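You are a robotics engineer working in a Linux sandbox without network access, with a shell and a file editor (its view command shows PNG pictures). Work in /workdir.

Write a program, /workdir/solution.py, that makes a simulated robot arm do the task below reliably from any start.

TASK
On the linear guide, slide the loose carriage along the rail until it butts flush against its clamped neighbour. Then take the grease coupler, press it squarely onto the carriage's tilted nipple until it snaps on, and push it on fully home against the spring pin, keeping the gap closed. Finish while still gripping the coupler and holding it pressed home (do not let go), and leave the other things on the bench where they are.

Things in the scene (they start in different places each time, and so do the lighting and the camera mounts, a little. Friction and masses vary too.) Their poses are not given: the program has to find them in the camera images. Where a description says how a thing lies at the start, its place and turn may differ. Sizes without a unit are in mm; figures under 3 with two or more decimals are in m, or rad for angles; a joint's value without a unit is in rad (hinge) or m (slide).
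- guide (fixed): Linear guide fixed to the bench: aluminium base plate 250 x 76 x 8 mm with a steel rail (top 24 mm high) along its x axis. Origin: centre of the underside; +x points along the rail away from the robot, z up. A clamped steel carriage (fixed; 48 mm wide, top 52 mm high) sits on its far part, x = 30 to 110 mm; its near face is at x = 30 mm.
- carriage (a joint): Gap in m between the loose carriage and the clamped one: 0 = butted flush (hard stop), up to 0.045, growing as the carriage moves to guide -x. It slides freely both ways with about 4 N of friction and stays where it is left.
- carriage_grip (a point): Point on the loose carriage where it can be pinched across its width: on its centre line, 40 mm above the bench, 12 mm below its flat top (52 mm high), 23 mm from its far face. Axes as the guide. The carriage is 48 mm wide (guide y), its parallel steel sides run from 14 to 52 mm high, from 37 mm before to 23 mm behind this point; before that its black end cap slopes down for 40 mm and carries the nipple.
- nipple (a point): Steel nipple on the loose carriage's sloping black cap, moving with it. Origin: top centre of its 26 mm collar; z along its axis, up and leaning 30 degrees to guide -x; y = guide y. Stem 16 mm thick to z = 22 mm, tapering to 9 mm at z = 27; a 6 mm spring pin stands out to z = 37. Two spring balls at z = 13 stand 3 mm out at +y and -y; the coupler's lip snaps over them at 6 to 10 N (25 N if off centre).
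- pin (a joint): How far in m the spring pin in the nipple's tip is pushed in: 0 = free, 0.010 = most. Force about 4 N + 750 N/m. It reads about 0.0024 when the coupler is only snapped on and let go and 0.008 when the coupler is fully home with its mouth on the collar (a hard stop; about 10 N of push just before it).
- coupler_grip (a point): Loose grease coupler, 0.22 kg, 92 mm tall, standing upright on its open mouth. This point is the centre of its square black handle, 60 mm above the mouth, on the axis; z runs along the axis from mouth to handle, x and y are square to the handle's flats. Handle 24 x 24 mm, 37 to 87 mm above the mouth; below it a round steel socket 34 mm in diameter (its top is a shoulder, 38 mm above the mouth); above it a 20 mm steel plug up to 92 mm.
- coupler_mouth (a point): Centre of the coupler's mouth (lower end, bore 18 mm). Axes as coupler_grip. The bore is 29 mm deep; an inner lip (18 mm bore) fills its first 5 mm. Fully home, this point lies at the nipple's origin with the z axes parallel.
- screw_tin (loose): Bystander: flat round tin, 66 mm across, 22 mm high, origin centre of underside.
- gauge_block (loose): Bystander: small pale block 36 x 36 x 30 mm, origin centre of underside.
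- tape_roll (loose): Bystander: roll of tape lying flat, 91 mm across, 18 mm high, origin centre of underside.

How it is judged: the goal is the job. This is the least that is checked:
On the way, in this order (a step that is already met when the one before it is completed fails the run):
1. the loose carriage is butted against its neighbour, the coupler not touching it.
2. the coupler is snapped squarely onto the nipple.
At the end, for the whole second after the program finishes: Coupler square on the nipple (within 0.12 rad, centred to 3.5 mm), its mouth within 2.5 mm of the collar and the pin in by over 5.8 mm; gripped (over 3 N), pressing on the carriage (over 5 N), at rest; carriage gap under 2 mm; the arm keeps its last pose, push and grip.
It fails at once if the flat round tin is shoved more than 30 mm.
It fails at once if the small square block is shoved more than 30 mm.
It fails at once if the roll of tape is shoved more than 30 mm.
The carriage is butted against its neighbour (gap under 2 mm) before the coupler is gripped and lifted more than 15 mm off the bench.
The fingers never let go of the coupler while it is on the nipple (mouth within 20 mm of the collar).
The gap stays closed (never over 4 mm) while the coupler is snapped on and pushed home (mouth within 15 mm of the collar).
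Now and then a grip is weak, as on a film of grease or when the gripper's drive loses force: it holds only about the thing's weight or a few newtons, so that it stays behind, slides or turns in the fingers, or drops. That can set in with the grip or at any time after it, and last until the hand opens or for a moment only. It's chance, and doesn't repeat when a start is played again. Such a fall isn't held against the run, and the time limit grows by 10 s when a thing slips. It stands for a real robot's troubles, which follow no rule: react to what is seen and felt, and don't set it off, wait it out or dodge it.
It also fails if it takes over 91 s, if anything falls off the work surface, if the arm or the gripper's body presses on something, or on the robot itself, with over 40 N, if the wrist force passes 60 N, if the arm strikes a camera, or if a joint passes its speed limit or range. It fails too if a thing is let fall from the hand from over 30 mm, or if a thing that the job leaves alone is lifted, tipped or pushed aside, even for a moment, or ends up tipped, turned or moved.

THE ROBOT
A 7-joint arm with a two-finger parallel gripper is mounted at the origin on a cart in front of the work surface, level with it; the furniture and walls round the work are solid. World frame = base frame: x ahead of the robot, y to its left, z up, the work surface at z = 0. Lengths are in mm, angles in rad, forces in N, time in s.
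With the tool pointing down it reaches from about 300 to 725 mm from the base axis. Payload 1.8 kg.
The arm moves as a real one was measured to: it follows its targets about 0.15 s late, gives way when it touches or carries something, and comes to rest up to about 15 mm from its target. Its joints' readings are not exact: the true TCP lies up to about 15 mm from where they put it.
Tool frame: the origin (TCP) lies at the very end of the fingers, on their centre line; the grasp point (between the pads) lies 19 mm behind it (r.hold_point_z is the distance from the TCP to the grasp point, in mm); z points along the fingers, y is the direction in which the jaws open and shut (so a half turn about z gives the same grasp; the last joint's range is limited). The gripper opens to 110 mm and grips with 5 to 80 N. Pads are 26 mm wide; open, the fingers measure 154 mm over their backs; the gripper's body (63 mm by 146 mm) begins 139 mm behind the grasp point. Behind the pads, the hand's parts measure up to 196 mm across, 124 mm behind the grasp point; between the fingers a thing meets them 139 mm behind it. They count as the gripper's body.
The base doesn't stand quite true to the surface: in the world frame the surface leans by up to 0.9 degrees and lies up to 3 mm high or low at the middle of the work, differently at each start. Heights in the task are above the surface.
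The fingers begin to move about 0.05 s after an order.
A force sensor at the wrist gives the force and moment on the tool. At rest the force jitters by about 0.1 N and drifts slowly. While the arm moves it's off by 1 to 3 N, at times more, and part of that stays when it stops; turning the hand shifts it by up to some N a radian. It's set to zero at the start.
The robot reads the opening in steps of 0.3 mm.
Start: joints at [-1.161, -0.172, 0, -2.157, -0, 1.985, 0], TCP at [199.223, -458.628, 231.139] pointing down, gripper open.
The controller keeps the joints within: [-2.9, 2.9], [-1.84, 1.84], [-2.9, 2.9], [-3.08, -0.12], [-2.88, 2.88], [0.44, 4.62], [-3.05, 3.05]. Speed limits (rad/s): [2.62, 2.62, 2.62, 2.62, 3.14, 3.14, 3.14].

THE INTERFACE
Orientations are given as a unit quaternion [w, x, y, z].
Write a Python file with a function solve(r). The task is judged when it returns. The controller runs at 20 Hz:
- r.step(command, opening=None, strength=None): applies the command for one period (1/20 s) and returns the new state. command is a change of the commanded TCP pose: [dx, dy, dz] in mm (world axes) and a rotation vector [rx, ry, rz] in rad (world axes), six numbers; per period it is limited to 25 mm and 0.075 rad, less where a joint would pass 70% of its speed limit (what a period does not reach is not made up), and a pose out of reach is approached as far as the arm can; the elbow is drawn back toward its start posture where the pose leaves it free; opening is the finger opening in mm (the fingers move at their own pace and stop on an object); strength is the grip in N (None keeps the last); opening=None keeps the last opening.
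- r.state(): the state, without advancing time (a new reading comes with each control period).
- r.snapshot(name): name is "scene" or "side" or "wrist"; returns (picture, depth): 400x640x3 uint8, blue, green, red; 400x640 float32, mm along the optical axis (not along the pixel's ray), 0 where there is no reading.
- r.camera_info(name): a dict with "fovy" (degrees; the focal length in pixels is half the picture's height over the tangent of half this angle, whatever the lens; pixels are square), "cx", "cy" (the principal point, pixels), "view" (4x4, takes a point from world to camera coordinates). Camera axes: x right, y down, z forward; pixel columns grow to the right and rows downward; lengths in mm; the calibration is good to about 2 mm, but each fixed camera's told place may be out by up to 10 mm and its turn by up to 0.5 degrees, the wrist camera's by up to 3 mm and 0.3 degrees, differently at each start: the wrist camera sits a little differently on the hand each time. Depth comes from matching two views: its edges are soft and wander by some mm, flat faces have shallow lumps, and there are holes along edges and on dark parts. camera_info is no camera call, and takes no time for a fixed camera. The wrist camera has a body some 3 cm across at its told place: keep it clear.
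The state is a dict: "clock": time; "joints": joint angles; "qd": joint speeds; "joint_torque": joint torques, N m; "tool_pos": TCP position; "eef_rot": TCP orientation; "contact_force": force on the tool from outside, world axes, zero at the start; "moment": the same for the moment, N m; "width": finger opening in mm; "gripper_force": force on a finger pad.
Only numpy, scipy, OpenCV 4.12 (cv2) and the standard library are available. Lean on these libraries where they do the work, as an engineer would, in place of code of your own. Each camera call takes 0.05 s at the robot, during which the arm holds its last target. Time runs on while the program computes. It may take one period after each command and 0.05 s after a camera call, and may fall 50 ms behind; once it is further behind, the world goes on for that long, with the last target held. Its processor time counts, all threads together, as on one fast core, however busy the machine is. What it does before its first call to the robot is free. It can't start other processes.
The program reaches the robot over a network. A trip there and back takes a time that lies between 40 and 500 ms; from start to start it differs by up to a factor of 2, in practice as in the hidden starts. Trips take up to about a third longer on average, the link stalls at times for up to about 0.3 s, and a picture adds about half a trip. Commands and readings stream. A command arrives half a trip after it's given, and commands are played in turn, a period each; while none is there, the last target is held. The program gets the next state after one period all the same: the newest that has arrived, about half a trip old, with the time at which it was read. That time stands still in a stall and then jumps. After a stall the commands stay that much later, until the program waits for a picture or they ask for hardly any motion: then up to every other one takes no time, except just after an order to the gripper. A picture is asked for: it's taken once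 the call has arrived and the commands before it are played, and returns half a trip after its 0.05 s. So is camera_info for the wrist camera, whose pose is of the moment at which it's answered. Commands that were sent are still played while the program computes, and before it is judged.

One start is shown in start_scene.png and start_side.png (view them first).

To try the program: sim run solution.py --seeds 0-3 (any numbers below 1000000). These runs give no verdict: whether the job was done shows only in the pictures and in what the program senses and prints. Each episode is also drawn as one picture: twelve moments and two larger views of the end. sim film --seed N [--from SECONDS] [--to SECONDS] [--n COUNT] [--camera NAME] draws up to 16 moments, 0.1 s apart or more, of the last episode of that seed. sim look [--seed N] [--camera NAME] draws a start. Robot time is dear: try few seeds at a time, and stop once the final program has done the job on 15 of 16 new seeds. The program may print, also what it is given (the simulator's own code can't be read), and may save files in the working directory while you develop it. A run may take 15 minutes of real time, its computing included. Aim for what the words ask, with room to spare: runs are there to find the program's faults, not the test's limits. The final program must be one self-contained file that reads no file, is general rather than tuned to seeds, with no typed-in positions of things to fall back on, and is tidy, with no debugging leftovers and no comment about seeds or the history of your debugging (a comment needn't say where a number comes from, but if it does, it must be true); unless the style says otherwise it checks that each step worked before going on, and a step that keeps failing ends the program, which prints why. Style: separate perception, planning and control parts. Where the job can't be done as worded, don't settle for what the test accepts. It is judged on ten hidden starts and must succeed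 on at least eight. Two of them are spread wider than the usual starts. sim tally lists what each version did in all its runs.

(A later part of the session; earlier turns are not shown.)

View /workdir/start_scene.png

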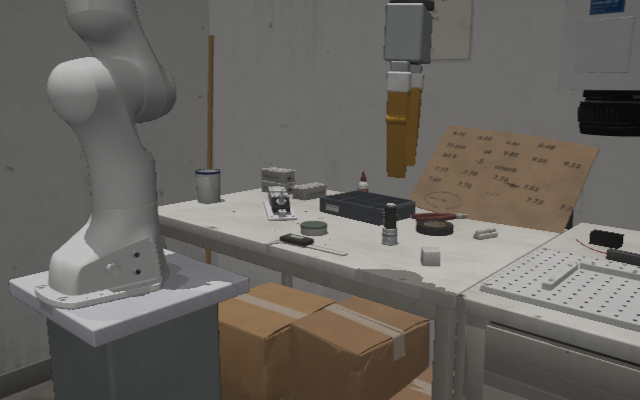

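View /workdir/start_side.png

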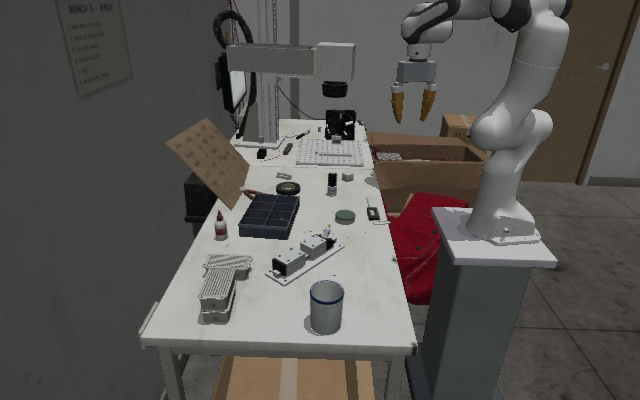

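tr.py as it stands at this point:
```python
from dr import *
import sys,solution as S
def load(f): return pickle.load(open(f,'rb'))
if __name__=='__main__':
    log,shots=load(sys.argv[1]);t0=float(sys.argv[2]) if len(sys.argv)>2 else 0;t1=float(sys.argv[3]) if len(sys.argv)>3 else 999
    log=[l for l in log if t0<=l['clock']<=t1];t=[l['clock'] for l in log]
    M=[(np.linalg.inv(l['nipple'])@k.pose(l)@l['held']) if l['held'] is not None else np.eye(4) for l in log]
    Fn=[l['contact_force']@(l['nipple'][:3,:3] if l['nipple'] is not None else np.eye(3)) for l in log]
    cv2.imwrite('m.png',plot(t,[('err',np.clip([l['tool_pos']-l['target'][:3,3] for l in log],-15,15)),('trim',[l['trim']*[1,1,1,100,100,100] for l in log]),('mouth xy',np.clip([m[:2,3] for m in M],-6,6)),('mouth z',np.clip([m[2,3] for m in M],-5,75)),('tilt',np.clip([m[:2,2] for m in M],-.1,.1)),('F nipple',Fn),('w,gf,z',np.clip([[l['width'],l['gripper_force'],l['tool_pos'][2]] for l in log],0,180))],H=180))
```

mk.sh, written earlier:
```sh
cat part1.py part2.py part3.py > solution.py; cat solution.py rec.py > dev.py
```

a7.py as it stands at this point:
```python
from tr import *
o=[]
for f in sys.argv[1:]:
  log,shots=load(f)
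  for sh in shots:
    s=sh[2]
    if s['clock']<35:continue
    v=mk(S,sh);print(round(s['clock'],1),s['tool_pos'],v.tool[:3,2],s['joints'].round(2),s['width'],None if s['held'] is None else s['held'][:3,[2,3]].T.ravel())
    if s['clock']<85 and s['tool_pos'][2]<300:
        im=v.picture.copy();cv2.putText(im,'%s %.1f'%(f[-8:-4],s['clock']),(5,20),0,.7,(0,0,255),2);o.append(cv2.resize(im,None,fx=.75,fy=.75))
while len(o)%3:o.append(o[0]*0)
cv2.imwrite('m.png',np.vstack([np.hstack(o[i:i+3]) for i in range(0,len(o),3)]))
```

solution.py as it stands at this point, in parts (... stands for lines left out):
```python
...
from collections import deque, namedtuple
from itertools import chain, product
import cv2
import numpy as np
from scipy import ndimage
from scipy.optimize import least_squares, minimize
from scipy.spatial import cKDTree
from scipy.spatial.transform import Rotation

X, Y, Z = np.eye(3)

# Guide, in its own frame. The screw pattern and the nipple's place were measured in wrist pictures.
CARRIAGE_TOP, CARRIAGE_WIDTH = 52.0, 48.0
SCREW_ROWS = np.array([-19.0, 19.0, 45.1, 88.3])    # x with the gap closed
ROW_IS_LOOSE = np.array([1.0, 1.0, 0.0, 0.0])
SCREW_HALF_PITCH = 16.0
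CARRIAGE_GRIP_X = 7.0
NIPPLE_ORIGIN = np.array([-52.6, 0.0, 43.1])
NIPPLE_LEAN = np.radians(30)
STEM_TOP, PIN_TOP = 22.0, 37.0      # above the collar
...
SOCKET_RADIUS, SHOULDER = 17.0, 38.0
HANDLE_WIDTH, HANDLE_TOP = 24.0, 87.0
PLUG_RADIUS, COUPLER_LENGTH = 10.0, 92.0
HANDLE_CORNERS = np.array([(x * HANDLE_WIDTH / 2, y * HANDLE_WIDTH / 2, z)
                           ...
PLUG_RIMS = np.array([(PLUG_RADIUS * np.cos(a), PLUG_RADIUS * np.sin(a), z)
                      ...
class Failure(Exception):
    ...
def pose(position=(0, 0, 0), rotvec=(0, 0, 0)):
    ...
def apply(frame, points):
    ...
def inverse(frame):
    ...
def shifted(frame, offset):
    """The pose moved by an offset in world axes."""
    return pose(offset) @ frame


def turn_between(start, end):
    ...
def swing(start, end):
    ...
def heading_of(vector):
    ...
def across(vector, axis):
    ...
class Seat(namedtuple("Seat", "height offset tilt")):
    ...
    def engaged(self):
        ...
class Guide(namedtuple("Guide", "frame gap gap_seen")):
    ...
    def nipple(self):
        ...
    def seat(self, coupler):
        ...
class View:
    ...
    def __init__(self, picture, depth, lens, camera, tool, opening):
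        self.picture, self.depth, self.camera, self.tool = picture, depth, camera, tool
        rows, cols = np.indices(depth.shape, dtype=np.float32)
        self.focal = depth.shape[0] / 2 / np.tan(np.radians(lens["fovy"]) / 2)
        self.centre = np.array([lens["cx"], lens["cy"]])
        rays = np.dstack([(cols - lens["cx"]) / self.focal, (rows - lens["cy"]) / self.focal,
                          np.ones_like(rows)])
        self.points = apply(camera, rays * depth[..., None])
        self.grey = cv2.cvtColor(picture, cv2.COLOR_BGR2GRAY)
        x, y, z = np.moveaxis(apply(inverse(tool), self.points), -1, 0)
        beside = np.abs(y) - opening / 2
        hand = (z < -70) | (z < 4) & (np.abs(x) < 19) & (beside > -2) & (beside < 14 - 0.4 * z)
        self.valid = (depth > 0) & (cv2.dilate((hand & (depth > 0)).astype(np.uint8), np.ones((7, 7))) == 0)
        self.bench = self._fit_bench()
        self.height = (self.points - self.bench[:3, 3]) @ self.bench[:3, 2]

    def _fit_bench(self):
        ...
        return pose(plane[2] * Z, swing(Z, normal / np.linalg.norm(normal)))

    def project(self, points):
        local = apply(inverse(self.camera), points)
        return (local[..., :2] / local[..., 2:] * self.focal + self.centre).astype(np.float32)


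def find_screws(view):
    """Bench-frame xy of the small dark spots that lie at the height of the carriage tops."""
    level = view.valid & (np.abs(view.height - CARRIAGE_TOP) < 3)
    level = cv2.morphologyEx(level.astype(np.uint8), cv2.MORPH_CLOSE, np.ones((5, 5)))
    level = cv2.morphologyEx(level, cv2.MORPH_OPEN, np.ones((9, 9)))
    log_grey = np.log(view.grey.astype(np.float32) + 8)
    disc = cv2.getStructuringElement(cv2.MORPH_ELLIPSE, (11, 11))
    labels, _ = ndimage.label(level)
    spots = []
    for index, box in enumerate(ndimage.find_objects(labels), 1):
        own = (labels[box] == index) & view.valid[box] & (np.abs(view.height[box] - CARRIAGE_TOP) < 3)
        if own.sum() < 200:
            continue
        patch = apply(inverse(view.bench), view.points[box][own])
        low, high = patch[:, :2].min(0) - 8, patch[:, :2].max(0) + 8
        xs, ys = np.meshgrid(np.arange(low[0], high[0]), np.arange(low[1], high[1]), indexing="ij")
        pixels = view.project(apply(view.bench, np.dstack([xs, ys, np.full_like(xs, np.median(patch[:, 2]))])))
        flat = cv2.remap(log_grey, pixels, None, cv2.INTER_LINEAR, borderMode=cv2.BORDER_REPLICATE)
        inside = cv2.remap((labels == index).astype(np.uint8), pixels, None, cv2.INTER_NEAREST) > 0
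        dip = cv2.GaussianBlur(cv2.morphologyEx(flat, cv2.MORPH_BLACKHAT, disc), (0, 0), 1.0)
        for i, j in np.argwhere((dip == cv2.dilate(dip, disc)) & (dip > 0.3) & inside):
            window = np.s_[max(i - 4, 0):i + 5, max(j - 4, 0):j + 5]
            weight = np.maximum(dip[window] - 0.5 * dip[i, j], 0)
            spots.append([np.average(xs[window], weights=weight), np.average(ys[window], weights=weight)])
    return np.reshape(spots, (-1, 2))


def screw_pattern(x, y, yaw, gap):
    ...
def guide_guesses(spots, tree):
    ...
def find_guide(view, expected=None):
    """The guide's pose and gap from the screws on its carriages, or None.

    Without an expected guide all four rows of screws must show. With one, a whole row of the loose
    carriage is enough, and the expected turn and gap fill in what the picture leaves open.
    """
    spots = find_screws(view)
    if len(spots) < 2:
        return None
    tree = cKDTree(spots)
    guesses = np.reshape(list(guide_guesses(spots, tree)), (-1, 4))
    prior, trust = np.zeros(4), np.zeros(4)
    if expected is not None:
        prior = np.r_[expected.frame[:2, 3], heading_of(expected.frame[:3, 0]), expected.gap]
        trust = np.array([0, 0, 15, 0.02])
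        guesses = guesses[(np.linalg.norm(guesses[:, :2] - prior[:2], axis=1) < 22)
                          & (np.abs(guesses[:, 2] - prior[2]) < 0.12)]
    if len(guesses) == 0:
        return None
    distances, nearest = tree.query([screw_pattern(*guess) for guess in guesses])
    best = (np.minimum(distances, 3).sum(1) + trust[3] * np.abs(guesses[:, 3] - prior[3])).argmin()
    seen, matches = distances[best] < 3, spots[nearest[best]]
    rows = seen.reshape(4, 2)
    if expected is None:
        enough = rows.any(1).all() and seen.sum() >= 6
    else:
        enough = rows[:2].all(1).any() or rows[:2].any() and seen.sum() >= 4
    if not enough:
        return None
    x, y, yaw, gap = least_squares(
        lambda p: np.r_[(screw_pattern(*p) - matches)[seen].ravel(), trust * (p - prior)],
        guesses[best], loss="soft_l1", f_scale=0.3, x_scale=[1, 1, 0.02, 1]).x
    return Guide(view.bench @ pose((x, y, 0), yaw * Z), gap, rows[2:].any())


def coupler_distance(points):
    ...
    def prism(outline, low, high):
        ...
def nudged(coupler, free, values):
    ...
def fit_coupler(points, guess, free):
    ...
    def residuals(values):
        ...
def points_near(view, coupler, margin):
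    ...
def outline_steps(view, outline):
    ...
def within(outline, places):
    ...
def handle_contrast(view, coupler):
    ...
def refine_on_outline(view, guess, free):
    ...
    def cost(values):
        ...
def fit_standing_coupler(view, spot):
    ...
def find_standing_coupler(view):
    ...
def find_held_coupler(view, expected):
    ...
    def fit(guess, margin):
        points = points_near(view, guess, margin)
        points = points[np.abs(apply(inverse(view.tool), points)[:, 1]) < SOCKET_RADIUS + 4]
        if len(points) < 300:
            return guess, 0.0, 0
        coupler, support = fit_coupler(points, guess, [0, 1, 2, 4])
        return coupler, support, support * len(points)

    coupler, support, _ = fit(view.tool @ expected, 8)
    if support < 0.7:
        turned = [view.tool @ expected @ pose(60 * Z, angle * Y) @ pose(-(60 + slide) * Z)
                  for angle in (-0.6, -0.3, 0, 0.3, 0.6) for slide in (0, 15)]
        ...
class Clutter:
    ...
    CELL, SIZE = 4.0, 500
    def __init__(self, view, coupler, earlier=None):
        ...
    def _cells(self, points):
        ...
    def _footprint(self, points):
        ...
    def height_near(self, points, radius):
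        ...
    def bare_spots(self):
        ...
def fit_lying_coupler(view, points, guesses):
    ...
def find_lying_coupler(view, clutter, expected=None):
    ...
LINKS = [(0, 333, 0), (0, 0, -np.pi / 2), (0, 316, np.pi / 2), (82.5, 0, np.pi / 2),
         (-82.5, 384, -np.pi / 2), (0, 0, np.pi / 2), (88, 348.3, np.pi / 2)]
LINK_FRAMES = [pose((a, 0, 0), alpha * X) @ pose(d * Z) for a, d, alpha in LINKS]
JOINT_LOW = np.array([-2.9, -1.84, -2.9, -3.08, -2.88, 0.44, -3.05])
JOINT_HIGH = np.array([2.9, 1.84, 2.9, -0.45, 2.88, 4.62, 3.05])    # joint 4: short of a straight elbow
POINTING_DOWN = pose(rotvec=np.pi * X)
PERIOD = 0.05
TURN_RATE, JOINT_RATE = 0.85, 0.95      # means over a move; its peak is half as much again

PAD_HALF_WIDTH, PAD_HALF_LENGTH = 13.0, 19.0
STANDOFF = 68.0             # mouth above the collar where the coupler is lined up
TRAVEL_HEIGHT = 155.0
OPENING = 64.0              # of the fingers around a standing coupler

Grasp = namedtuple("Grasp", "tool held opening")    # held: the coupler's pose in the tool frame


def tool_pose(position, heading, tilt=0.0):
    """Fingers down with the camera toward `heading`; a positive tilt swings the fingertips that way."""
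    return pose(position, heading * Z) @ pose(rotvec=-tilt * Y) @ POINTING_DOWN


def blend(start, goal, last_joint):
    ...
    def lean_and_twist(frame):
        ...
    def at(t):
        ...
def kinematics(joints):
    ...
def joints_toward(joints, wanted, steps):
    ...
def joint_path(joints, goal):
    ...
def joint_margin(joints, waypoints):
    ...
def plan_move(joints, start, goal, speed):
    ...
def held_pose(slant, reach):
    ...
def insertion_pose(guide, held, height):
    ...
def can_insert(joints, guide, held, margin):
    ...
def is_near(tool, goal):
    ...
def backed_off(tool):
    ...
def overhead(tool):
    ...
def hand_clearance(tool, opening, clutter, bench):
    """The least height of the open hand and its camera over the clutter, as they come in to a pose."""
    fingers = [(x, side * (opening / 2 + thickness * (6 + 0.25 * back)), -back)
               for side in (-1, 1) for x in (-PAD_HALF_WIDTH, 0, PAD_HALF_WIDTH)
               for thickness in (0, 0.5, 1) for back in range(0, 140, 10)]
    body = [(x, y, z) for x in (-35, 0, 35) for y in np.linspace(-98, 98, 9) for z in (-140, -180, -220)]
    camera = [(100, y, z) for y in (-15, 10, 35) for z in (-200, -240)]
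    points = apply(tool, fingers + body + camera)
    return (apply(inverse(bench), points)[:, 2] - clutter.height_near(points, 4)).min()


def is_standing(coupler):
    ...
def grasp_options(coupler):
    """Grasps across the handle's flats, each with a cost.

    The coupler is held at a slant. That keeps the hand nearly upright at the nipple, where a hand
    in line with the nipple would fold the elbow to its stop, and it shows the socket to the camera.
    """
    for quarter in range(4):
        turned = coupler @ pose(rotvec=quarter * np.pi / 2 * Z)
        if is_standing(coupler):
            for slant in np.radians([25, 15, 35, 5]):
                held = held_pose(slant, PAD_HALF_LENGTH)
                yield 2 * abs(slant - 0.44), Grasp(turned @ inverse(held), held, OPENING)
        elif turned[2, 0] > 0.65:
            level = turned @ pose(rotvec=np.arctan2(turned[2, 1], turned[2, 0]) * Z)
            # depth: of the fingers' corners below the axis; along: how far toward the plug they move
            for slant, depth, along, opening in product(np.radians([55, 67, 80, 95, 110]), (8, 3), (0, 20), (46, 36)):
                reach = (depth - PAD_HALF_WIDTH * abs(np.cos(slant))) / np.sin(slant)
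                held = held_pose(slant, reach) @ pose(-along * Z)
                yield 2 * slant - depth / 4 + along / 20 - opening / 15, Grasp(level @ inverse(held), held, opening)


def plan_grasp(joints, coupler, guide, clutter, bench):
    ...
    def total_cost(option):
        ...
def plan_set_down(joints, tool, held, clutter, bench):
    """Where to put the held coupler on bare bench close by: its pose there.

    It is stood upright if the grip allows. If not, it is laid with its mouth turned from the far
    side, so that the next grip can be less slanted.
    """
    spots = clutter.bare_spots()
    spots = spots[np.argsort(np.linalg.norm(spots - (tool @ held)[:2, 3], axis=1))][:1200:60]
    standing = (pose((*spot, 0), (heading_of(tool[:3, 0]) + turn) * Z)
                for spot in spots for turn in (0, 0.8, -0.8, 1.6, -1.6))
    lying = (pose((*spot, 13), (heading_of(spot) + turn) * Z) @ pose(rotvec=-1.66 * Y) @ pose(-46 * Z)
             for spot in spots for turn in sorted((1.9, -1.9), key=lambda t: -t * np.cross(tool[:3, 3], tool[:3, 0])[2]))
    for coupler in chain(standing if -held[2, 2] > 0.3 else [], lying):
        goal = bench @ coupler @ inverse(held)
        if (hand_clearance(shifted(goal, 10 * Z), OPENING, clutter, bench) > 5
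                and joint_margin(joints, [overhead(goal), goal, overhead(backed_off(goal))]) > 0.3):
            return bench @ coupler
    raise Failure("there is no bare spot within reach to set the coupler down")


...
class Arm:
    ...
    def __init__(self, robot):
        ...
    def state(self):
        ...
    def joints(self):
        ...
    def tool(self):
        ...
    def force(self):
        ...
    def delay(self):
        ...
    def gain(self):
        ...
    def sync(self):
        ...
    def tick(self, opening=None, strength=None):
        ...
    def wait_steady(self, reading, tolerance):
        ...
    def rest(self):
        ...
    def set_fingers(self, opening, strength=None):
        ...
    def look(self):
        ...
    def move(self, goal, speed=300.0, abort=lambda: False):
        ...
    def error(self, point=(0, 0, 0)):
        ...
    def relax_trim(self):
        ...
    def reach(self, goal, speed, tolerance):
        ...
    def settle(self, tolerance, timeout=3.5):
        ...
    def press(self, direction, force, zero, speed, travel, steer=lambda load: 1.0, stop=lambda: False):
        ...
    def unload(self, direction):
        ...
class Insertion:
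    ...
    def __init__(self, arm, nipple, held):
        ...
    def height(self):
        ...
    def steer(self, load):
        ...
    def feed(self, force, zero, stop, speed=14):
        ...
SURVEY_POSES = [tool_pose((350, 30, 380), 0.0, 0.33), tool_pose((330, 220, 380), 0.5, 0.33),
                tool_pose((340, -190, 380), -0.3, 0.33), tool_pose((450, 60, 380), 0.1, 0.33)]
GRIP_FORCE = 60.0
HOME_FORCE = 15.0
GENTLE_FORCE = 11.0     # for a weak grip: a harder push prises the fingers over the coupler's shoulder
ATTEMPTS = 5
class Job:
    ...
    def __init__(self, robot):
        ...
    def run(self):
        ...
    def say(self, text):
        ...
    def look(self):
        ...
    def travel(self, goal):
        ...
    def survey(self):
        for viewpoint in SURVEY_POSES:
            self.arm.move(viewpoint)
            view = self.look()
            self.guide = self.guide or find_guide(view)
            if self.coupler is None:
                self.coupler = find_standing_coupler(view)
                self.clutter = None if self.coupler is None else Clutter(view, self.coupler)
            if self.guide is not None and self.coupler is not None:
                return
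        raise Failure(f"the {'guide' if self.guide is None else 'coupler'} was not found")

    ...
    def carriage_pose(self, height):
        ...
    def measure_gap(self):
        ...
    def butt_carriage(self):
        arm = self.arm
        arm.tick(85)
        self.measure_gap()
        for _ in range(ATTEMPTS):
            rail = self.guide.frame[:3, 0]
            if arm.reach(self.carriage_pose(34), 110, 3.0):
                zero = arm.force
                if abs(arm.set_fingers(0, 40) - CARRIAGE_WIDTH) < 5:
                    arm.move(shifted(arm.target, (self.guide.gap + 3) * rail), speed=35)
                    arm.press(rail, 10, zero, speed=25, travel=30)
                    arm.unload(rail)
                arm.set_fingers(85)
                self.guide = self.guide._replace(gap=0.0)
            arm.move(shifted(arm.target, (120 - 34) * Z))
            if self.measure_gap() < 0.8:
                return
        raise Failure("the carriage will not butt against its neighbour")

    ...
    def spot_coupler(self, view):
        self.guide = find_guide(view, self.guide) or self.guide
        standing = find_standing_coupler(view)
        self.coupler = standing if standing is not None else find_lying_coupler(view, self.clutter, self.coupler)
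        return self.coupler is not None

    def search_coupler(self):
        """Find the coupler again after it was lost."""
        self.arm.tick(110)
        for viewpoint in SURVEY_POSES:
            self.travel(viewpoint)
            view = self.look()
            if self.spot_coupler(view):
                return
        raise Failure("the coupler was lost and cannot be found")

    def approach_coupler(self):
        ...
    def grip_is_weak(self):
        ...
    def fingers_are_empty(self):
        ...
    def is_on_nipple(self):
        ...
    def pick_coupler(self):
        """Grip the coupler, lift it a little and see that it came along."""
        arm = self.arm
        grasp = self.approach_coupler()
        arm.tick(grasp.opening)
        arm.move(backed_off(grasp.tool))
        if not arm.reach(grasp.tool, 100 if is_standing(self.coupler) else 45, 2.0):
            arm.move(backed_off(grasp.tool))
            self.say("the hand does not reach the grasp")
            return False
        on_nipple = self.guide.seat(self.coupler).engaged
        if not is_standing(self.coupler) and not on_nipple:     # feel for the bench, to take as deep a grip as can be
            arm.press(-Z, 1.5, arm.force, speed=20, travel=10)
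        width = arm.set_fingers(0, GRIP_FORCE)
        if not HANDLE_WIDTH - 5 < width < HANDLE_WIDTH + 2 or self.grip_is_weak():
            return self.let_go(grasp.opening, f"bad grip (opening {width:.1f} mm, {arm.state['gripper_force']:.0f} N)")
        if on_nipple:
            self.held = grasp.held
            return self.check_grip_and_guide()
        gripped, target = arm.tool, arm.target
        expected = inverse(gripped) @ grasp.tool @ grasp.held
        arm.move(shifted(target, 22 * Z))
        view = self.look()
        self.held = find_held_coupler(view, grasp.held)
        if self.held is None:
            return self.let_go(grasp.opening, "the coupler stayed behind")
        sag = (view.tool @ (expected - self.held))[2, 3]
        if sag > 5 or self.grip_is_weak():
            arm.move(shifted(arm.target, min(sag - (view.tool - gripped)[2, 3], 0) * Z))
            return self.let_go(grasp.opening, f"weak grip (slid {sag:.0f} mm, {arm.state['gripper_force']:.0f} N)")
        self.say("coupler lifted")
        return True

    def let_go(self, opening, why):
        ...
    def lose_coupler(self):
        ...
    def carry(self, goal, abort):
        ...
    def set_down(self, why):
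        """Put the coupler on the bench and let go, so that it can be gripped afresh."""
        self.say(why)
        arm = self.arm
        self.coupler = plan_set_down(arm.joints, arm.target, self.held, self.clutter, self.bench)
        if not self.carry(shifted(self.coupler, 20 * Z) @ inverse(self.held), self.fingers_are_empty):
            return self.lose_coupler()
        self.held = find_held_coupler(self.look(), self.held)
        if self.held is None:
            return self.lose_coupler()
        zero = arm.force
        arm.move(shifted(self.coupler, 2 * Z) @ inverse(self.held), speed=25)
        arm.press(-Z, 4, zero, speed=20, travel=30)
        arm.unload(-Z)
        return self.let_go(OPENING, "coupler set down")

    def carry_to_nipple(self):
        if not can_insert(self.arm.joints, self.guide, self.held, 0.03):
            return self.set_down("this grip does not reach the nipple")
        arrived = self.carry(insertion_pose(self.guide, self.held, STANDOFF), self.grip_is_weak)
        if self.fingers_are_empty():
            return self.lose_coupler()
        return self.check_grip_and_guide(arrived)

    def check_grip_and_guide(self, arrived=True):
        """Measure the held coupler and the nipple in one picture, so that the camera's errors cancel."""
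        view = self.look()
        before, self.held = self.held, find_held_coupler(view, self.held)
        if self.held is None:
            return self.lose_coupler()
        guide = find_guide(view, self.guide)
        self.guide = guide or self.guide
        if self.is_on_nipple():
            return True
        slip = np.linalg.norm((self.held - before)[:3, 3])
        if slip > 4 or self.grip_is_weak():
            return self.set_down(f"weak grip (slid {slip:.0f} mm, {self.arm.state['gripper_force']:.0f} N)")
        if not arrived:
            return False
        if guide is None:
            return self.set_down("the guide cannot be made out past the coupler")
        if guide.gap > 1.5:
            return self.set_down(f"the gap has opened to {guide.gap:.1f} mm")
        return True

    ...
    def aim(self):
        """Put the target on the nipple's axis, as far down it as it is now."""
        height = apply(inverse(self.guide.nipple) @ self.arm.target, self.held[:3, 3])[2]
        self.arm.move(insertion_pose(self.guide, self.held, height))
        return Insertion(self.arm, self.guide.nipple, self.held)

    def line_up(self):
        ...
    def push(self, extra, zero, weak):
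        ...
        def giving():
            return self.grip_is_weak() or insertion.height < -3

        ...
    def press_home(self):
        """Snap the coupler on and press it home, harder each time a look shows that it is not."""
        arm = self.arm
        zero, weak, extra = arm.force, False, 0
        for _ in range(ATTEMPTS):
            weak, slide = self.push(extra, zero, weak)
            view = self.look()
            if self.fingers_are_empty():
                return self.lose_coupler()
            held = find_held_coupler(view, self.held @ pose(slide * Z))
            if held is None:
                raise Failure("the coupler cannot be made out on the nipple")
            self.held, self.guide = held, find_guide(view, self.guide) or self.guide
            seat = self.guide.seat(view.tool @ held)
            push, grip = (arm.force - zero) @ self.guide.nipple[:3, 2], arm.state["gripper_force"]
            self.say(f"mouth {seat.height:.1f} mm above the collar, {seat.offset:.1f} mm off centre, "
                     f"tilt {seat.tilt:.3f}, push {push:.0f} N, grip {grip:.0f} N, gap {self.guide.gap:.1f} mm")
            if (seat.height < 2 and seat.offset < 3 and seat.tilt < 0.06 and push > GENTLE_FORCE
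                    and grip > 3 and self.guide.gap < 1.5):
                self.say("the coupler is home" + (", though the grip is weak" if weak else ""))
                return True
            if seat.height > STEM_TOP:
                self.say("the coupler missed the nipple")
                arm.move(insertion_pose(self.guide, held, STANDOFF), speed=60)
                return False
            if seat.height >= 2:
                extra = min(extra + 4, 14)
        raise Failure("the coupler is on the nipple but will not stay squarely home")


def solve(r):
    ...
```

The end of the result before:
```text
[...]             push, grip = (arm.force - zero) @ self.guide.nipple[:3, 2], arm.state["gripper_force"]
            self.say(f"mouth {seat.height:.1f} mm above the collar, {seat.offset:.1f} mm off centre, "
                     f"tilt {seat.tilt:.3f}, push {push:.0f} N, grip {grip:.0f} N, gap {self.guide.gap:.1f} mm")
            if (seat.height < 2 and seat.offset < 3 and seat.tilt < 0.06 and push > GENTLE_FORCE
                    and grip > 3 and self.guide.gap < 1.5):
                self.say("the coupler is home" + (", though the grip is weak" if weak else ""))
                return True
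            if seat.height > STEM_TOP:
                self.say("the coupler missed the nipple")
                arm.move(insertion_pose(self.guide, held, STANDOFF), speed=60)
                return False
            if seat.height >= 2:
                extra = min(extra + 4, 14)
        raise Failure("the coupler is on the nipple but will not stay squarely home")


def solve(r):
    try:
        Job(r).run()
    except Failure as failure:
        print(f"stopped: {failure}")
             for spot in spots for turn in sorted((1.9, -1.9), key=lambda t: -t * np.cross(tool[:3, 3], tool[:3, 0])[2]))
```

```bash
cd /workdir; python3 - <<'E'
def rep(s,a,b):
    assert a in s,a
    return s.replace(a,b)
s=open('part1.py').read()
s=rep(s,"""    best = (np.minimum(distances, 3).sum(1) + trust[3] * np.abs(guesses[:, 3] - prior[3])).argmin()
""","""    surprise = 0 if expected is None else 0.02 * np.abs(guesses - prior).sum(1)
    best = (np.minimum(distances, 3).sum(1) + surprise).argmin()
""")
s=rep(s,"Guide, in its own frame. The screw pattern and the nipple's place were measured in wrist pictures.","Guide, in its own frame. The screw pattern and the nipple's origin were measured in wrist pictures.")
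open('part1.py','w').write(s)
s=open('part2.py').read()
s=rep(s,"for slide in (0, 15)]","for slide in (0, 15, 30)]")
open('part2.py','w').write(s)
s=open('part3.py').read()
s=rep(s,"""            for slant in np.radians([25, 15, 35, 5]):
                held = held_pose(slant, PAD_HALF_LENGTH)
                yield 2 * abs(slant - 0.44), Grasp(turned @ inverse(held), held, OPENING)
""","""            for slant, opening in product(np.radians([25, 15, 35, 5]), (OPENING, 46)):
                held = held_pose(slant, PAD_HALF_LENGTH)
                yield 2 * abs(slant - 0.44) - opening / 15, Grasp(turned @ inverse(held), held, opening)
""")
s=rep(s,"""            for slant, depth, along, opening in product(np.radians([55, 67, 80, 95, 110]), (8, 3), (0, 20), (46, 36)):
""","""            slants = np.radians([55, 67, 80, 95, 110])
            for slant, depth, along, opening in product(slants, (8, 3), (0, 20), (46, 36)):
""")
a=s.index("    lying = (pose((*spot, 13)");b=s.index("    for coupler in chain")
s=s[:a]+'''    side = 1 if np.cross(tool[:3, 3], tool[:3, 0])[2] > 0 else -1
    lying = (pose((*spot, 0), (heading_of(spot) + turn) * Z) @ ON_ITS_SIDE
             for spot in spots for turn in (1.9 * side, -1.9 * side))
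'''+s[b:]
s=rep(s,"\nGrasp = namedtuple","ON_ITS_SIDE = pose((46, 0, 17), -1.66 * Y)      # a coupler at rest on socket and handle, its mouth toward +x\n\nGrasp = namedtuple")
s=rep(s,"""        self.guide = find_guide(view, self.guide) or self.guide
        standing =""","""        guide = find_guide(view, self.guide)
        if guide is not None and guide.gap_seen:
            self.guide = guide
        standing =""")
s=rep(s,"""            view = self.look()
            if self.spot_coupler(view):
                return
""","""            if self.spot_coupler(self.look()):
                return
""")
s=rep(s,"self.measure_gap() < 0.8","self.measure_gap() < 1")
s=rep(s,"""        self.held = find_held_coupler(self.look(), self.held)
        if self.held is None:
            return self.lose_coupler()
        zero""","""        held = find_held_coupler(self.look(), self.held)
        if self.fingers_are_empty():
            return self.lose_coupler()
        if held is not None:
            self.held = held
        zero""")
s=rep(s,"""        before, self.held = self.held, find_held_coupler(view, self.held)
        if self.held is None:
            return self.lose_coupler()
""","""        if self.fingers_are_empty():
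            return self.lose_coupler()
        held = find_held_coupler(view, self.held)
        if held is None:
            return self.set_down("the coupler cannot be made out in the fingers")
        slip, self.held = np.linalg.norm((held - self.held)[:3, 3]), held
""")
s=rep(s,"        slip = np.linalg.norm((self.held - before)[:3, 3])\n","")
s=rep(s,"""        if self.fingers_are_empty():
            return self.lose_coupler()
        return self.check_grip_and_guide(arrived)""","""        return self.check_grip_and_guide(arrived)""")
s=rep(s,"return self.grip_is_weak() or insertion.height < -3","return self.grip_is_weak() or self.fingers_are_empty() or insertion.height < -3")
s=rep(s,"""        if not is_standing(self.coupler) and not on_nipple:     # feel for the bench, to take as deep a grip as can be
            arm.press(-Z, 1.5, arm.force, speed=20, travel=10)
""","""        if not is_standing(self.coupler) and not on_nipple:
            arm.press(-Z, 1.5, arm.force, speed=20, travel=10)      # down to the bench, for a deep grip
""")
s=rep(s,"""            return self.let_go(grasp.opening, f"bad grip (opening {width:.1f} mm, {arm.state['gripper_force']:.0f} N)")""","""            return self.let_go(grasp.opening, f"bad grip ({width:.1f} mm, {arm.state['gripper_force']:.0f} N)")""")
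s=rep(s,"""        gripped, target = arm.tool, arm.target
""","""        gripped = arm.tool
""")
s=rep(s,"arm.move(shifted(target, 22 * Z))","arm.move(shifted(arm.target, 22 * Z))")
s=rep(s,"arm.move(shifted(arm.target, (120 - 34) * Z))","arm.move(shifted(arm.target, 85 * Z))")
s=rep(s,"as they come in to a pose.","at a tool pose.")
s=rep(s,"height = apply(inverse(self.guide.nipple) @ self.arm.target, self.held[:3, 3])[2]","height = self.guide.seat(self.arm.target @ self.held).height")
open('part3.py','w').write(s)
E
sh mk.sh; awk 'length>120' solution.py; sim run solution.py --seeds 100-107 | tee f1.txt | grep -v picture
```

```text
seed 100: ran (43.97 s, 0.56 s of it while the program computed)
  peaks (forces smoothed over 0.04 s; joint_speed as a share of its limit): {'wrist_N': 19.83, 'joint_speed': 0.42}
  printed:
      7.0 s  gap 39.0 mm
     16.5 s  gap -0.3 mm
     26.3 s  coupler lifted
     42.5 s  mouth -0.4 mm above the collar, 0.6 mm off centre, tilt 0.004, push 22 N, grip 60 N, gap -0.1 mm
     42.5 s  the coupler is home
seed 101: ran (40.02 s, 0.54 s of it while the program computed)
  peaks (forces smoothed over 0.04 s; joint_speed as a share of its limit): {'wrist_N': 17.42, 'joint_speed': 0.51}
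  printed:
      6.9 s  gap 22.2 mm
     15.8 s  gap -0.2 mm
     24.1 s  coupler lifted
     38.5 s  mouth -0.1 mm above the collar, 0.4 mm off centre, tilt 0.007, push 19 N, grip 60 N, gap -0.0 mm
     38.5 s  the coupler is home
seed 102: ran (45.31 s, 0.56 s of it while the program computed)
  peaks (forces smoothed over 0.04 s; joint_speed as a share of its limit): {'wrist_N': 20.54, 'joint_speed': 0.45}
  printed:
      7.5 s  gap 32.2 mm
     18.1 s  gap -0.1 mm
     27.6 s  coupler lifted
     43.8 s  mouth 0.2 mm above the collar, 0.8 mm off centre, tilt 0.004, push 22 N, grip 60 N, gap -0.0 mm
     43.8 s  the coupler is home
seed 103: ran (60.58 s, 0.97 s of it while the program computed)
  peaks (forces smoothed over 0.04 s; joint_speed as a share of its limit): {'wrist_N': 19.58, 'joint_speed': 0.5}
  printed:
      7.9 s  gap 36.4 mm
     19.3 s  gap -0.0 mm
     39.9 s  coupler lifted
     59.0 s  mouth -0.1 mm above the collar, 0.8 mm off centre, tilt 0.007, push 22 N, grip 60 N, gap 0.0 mm
     59.0 s  the coupler is home
seed 104: ran (46.82 s, 0.51 s of it while the program computed)
  peaks (forces smoothed over 0.04 s; joint_speed as a share of its limit): {'wrist_N': 18.91, 'joint_speed': 0.5}
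  printed:
      7.2 s  gap 24.0 mm
     18.8 s  gap -0.2 mm
     28.6 s  coupler lifted
     45.3 s  mouth -0.1 mm above the collar, 0.9 mm off centre, tilt 0.009, push 21 N, grip 60 N, gap -0.1 mm
     45.3 s  the coupler is home
seed 105: ran (45.58 s, 0.97 s of it while the program computed)
  peaks (forces smoothed over 0.04 s; joint_speed as a share of its limit): {'wrist_N': 11.91, 'joint_speed': 0.5}
  printed:
      7.6 s  gap 24.9 mm
     19.3 s  gap -0.0 mm
    stopped: the coupler cannot be made out from close by
seed 106: ran (45.63 s, 0.49 s of it while the program computed)
  peaks (forces smoothed over 0.04 s; joint_speed as a share of its limit): {'wrist_N': 21.89, 'joint_speed': 0.44}
  printed:
      7.3 s  gap 39.1 mm
     18.0 s  gap -0.2 mm
     27.4 s  coupler lifted
     44.1 s  mouth 0.1 mm above the collar, 0.9 mm off centre, tilt 0.003, push 24 N, grip 60 N, gap -0.0 mm
     44.1 s  the coupler is home
seed 107: ran (49.43 s, 0.57 s of it while the program computed)
  peaks (forces smoothed over 0.04 s; joint_speed as a share of its limit): {'wrist_N': 18.22, 'joint_speed': 0.43}
  printed:
      7.6 s  gap 27.1 mm
     18.7 s  gap -0.2 mm
     29.8 s  coupler lifted
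     47.8 s  mouth -0.1 mm above the collar, 0.9 mm off centre, tilt 0.003, push 21 N, grip 60 N, gap -0.1 mm
     47.8 s  the coupler is home
8 run
```

```bash
cd /workdir; cp dev.py devA.py; sed -i 's/^def solve(r):\n    np.set//' devA.py; cat >> devA.py <<'E'
_pg=plan_grasp; _n=[0]
def plan_grasp(j,c,g,cl,b):
    G=_pg(j,c,g,cl,b); print('plan',c[:3,3],round(heading_of(c[:3,0]),2),G.tool[:3,3],round(heading_of(G.tool[:3,0]),2),G.held[2,2].round(2),G.opening)
    _n[0]+=1
    if _n[0]>=4: raise Failure('enough')
    return G
E
sim run devA.py --seeds 103,105 | tee out.txt | grep -v picture; sed -i "s/s\['clock'\]<35/s['clock']<20/" a7.py; python3 a7.py $(grep -o 'data/r_[0-9]*.pkl' out.txt)
```

View /workdir/m.png

```text
seed 103: ran (34.73 s, 0.74 s of it while the program computed)
  peaks (forces smoothed over 0.04 s; joint_speed as a share of its limit): {'wrist_N': 12.09, 'joint_speed': 0.5}
  printed:
      7.9 s  gap 36.4 mm
     19.3 s  gap -0.0 mm
    plan [ 576.06 -113.35    5.39] 0.9 [ 570.25 -119.63   52.79] 0.9 -0.91 64.0
    plan [ 586.09 -107.51    4.91] 0.95 [ 577.74 -101.73   51.99] -0.62 -0.91 64.0
    plan [ 577.61 -108.11    2.52] 0.95 [ 581.74 -100.24   49.86] -2.18 -0.91 64.0
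    plan [ 579.35 -102.6     3.05] 0.95 [583.76 -95.77  50.52] -2.19 -0.91 64.0
    stopped: enough
    data/r_236624627.pkl trip 0.4999999999999991
seed 105: ran (36.59 s, 0.71 s of it while the program computed)
  peaks (forces smoothed over 0.04 s; joint_speed as a share of its limit): {'wrist_N': 11.87, 'joint_speed': 0.5}
  printed:
      7.7 s  gap 24.8 mm
     19.5 s  gap -0.1 mm
    plan [444.67 -27.62  11.09] 0.92 [439.41 -33.77  58.57] 0.91 -0.91 64.0
    plan [451.66 -21.83   8.03] 0.94 [444.03 -16.25  55.26] -0.64 -0.91 64.0
    plan [442.84 -26.64   6.12] 0.96 [449.32 -30.01  53.73] 2.54 -0.91 64.0
    plan [448.75 -12.06  10.27] 0.99 [443.41 -18.98  57.63] 0.98 -0.91 64.0
    stopped: enough
    data/r_236651940.pkl trip 0.4458500000000001
2 run
23.2 [581.719 -95.288 108.887] [-0.265 -0.318 -0.91 ] [ 0.13  0.48 -0.14 -1.63 -0.27  1.82 -0.8 ] 63.92 None
28.0 [ 595.675 -115.324  109.842] [-0.319  0.233 -0.919] [-0.21  0.69 -0.1  -1.25  0.19  1.55  0.28] 63.92 None
33.0 [ 558.473 -120.967  104.238] [ 0.227  0.315 -0.922] [-0.33  0.11 -0.06 -2.23  0.57  2.35  1.4 ] 63.92 None
23.5 [450.122  -9.549 116.052] [-0.272 -0.331 -0.904] [ 0.3   0.12 -0.12 -2.12 -0.28  1.89 -0.6 ] 63.92 None
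28.2 [459.801 -35.435 112.846] [-0.339  0.222 -0.914] [-0.06  0.22 -0.13 -1.98  0.19  1.8   0.34] 63.92 None
34.9 [419.032 -12.886 107.585] [ 0.318 -0.263 -0.911] [ 0.03 -0.49  0.08 -2.91 -0.59  2.66 -1.94] 63.92 None
```

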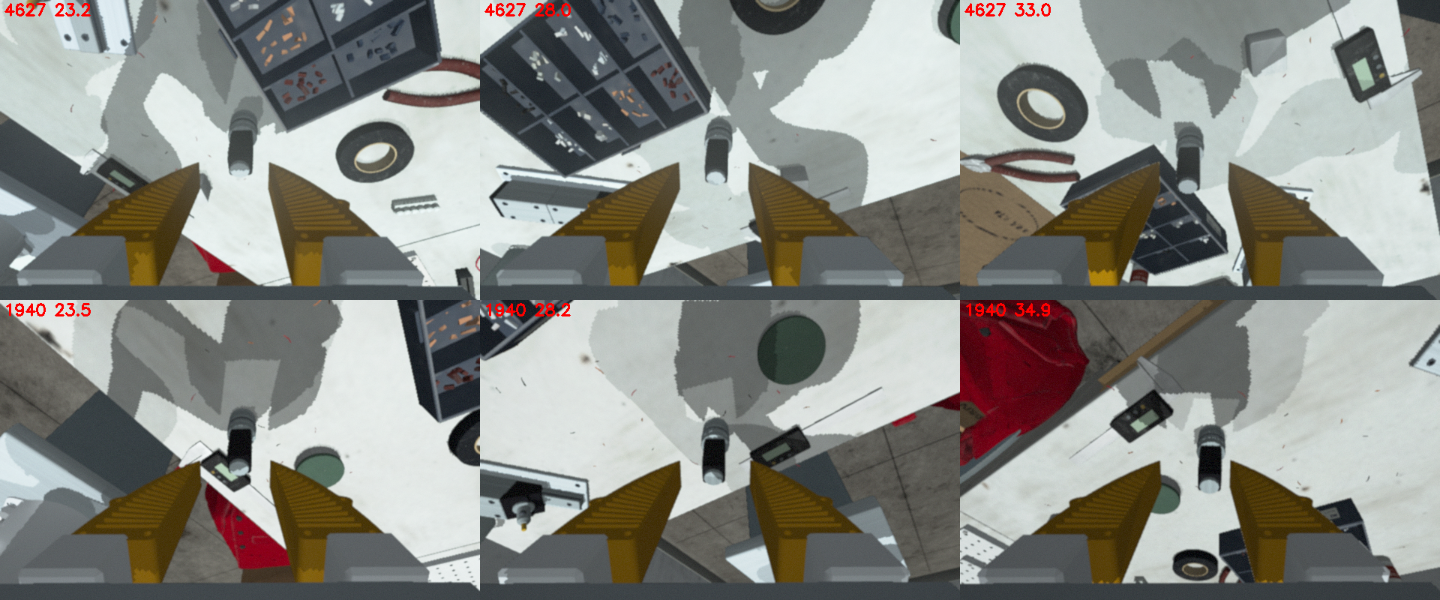

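```bash
cd /workdir; python3 - <<'E'
from tr import *
o=[]
for f in ['data/r_236624627.pkl','data/r_236651940.pkl']:
    log,shots=load(f);v=mk(S,shots[3]);o.append(zimg(v.points,v.valid,(-10,150)))
    L=S.apply(np.linalg.inv(v.tool),v.points);m=v.valid&(v.height>96)&(v.height<250);print(m.sum(),np.percentile(L[m],[0,10,50,90,100],axis=0))
    m=(v.depth>0)&(L[...,2]<8)&(L[...,2]>-70)&(abs(L[...,0])<40)
    for z0 in (-70,-50,-30,-10):
        for sg in (-1,1):
            mm=m&(L[...,2]>z0)&(L[...,2]<z0+20)&(L[...,1]*sg>0);print(z0,sg,np.percentile(L[mm][:,0],[1,99]),np.percentile(abs(L[mm][:,1])-32,[1,99]),L[mm][:,2].max().round(1))
cv2.imwrite('m.png',np.hstack(o))
E
```

View /workdir/m.png

```text
46 [[ -1.463 -29.578 -64.065]
 [  1.17  -29.449 -62.266]
 [  4.875 -29.209 -57.088]
 [  7.175 -29.026 -50.865]
 [  8.568 -28.838 -46.82 ]]
-70 -1 [-19.22   12.335] [-2.894 49.249] -50.0
-70 1 [-21.317  11.997] [ 1.064 49.192] -50.1
-50 -1 [-24.354  12.033] [-2.53  48.748] -30.0
-50 1 [-26.235  11.754] [ 0.746 52.549] -30.1
-30 -1 [-20.949  11.98 ] [-2.277 32.984] -10.0
-30 1 [-20.527  11.424] [ 0.563 42.938] -10.0
-10 -1 [-25.196  11.13 ] [-2.112 58.835] 6.1
-10 1 [-33.415  10.89 ] [ 1.092 78.695] 7.8
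1207 [[-195.066 -358.494  -63.342]
 [-188.607 -345.098  -53.053]
 [-176.905 -330.479   92.808]
 [   6.016  -28.435  108.81 ]
 [  10.584  -27.869  114.338]]
-70 -1 [-15.009  13.489] [-3.904 43.429] -50.0
-70 1 [-29.362  13.975] [ 2.453 60.93 ] -50.1
-50 -1 [-21.292  13.356] [-3.776 35.055] -30.0
-50 1 [-31.188  14.161] [ 2.59  58.898] -30.0
-30 -1 [-22.043  13.276] [-3.811 40.736] -10.0
-30 1 [-24.579  13.599] [ 2.832 58.331] -10.0
-10 -1 [-30.309  12.993] [-3.231 50.713] 7.9
-10 1 [-37.361  13.275] [ 3.34  89.537] 7.9
```

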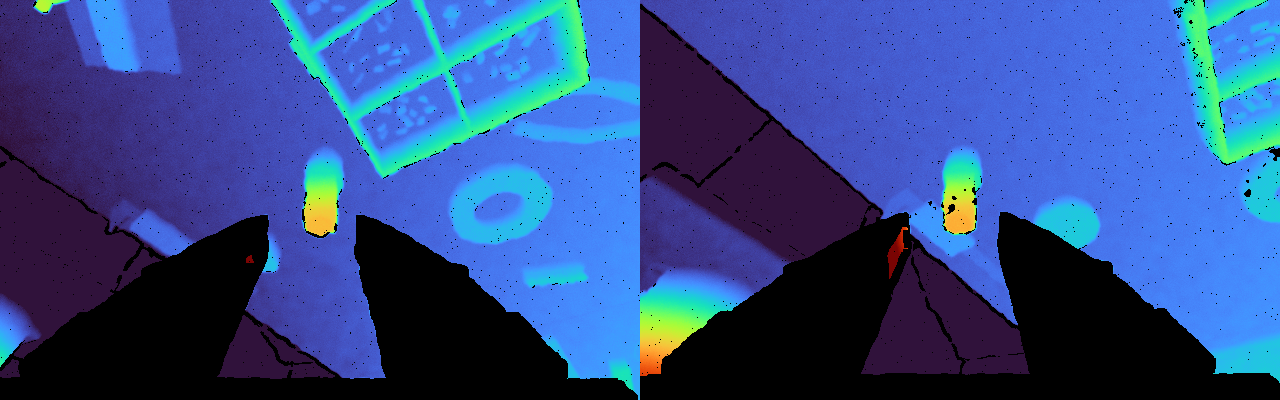

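```bash
cd /workdir; python3 - <<'E'
def rep(s,a,b):
    assert a in s,a
    return s.replace(a,b)
s=open('part1.py').read()
s=rep(s,"""        beside = np.abs(y) - opening / 2
        hand = (z < -70) | (z < 4) & (np.abs(x) < 19) & (beside > -2) & (beside < 14 - 0.4 * z)
""","""        fingers = (z < 6) & (np.abs(x) < 20) & (np.abs(y) > 0.4 * opening) & (np.abs(y) < opening / 2 + 18 - 0.45 * z)
        hand = fingers | (z < -70)
""")
s=rep(s,"def find_screws(view):",'''def finger_midline(view):
    """Tool y of the middle between the open, empty fingers as seen: the camera's sideways error."""
    x, y, z = apply(inverse(view.tool), view.points[view.depth > 0]).T
    inner_faces = y[(np.abs(x) < 8) & (z > -65) & (z < -10)]
    left, right = inner_faces[inner_faces > 0], inner_faces[inner_faces < 0]
    if min(len(left), len(right)) < 50:
        return 0.0
    return (np.percentile(left, 25) + np.percentile(right, 75)) / 2


def find_screws(view):''')
open('part1.py','w').write(s)
s=open('part3.py').read()
s=rep(s,"""            view = self.look()
            self.guide = self.guide or find_guide(view)
""","""            view = self.look()
            self.arm.mount = shifted(self.arm.mount, -finger_midline(view) * Y)
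            self.guide = self.guide or find_guide(view)
""")
open('part3.py','w').write(s)
s=open('part1.py').read()
s=rep(s,'"""The pose moved by an offset in world axes."""','"""The pose moved by an offset in the axes it is given in."""')
open('part1.py','w').write(s)
E
sh mk.sh; awk 'length>120' solution.py; python3 - <<'E'
from tr import *
for f in sorted(glob.glob('data/r_*')):
    log,shots=load(f);m=S.finger_midline(mk(S,shots[0]));out=[]
    for sh in shots[1:]:
        s=sh[2];T=k.pose(s);cam=T@S.pose(-m*S.Y)@np.linalg.inv(T)@np.linalg.inv(sh[1]['view'])
        v=S.View(*sh[0],sh[1],cam,T,s['width']);L=S.apply(np.linalg.inv(T),v.points)
        if s['width']>40: out.append(int((v.valid&(L[...,2]<12)&(abs(L[...,0])<45)&(abs(L[...,1])<130)).sum()))
        else:
            h=S.find_held_coupler(v,s['held'] if s['held'] is not None else S.held_pose(.436,19));out.append('None' if h is None else 'y%.1f'%h[1,3])
    print(f[-9:-4],round(m,1),out[:10])
E
```

```text
09055 -1.6 [0, 0, 0, 'y0.0', 'y0.1', 'y0.2']
30797 1.2 [0, 0, 0, 0, 0, 'y-0.9', 0]
39032 0.4 [0, 0, 0, 'y-0.2', 'y-0.2', 'y-0.2', 'y-0.1']
65252 0.5 [0, 0, 0, 'y-0.7', 'y-0.2', 'y-0.7', 'y-0.4']
68569 1.4 [0, 0, 0, 'y-0.1', 'y-0.1', 'y0.2', 'y-0.1']
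82488 1.0 [0, 0, 0, 'y0.0', 'y-0.0', 'y0.2', 'y0.2']
31119 1.4 [0, 0, 0, 'y-0.5', 'None', 0]
36922 -0.2 [0, 0, 0, 'y-0.4', 'None', 0]
74180 1.8 [0, 0, 0, 'y-0.2', 'None', 0]
90198 -0.4 [0, 0, 0, 'y-0.1', 'None', 0]
04817 -0.2 [0, 0, 0, 'y-0.5', 'None', 0, 369, 'None']
10330 1.4 [0, 0, 0, 'y-0.4', 'None', 0, 0, 'y-0.0', 'y-0.4']
55470 1.8 [0, 0, 0, 'y-0.1', 'None', 0, 2, 'y-0.4', 'y-0.8']
47212 -0.4 [0, 0, 0, 'y-0.4', 'None', 0, 0, 'y0.4', 'y0.0', 'y-0.2']
65815 1.4 [0, 0, 0, 'y-0.5', 'None', 0, 0, 'y-0.6', 'y-0.6', 'y-0.9']
43216 -0.2 [0, 0, 0, 'y-0.2', 'None', 0, 0, 'y-0.6', 'y-0.6', 'y-0.7']
02371 1.4 [0, 0, 19, 'y-0.4', 'None', 0]
61246 1.8 [0, 0, 0, 'y0.0', 'None', 0, 12, 447, 126, 'y0.4']
86212 -0.2 [0, 0, 0, 'y-0.4', 'None', 0, 0, 'y-0.6', 'y-0.4', 15]
21453 -0.4 [0, 0, 115, 'y-0.5', 'None', 0, 0, 0, 0, 'y0.8']
00593 1.6 [0, 0, 0, 'y0.3', 'y0.4', 'y0.0', 'y0.1']
30004 0.1 [0, 0, 25, 'y-0.4', 'y-0.4', 'y-0.5', 'y-0.4']
77400 -1.3 [0, 0, 0, 'y-0.7', 'y-0.5', 'y-0.5', 'None', 0, 0, 'y0.0']
10140 -1.3 [0, 0, 0, 'y-0.4', 'y-0.5', 'y-0.5', 'y-0.6']
40431 1.6 [0, 0, 0, 'y0.1', 'y0.3', 'y-0.1', 'y-0.3', 'y0.4', 'y-0.1']
56801 2.1 [0, 0, 0, 'y0.4', 'y-0.1', 'y0.1', 'y0.1']
15725 1.2 [0, 0, 205, 'y-0.7', 'y-0.2', 'y-0.5', 'y-0.5']
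17442 -2.3 [0, 0, 1, 'y0.4', 'y0.6', 'y0.3', 'y0.0']
41442 0.1 [0, 0, 178, 'y-0.1', 'y-0.0', 'y-0.0', 'y0.0']
43846 0.1 [0, 0, 29, 'y-0.2', 'y-0.2', 'y0.1', 'y-0.3']
34728 1.1 [0, 0, 247, 'y-0.1', 'y-0.1', 'y-0.1', 'y-0.4']
24627 1.9 [0, 0, 96, 0, 0]
51940 3.0 [0, 0, 0, 0, 142]
```

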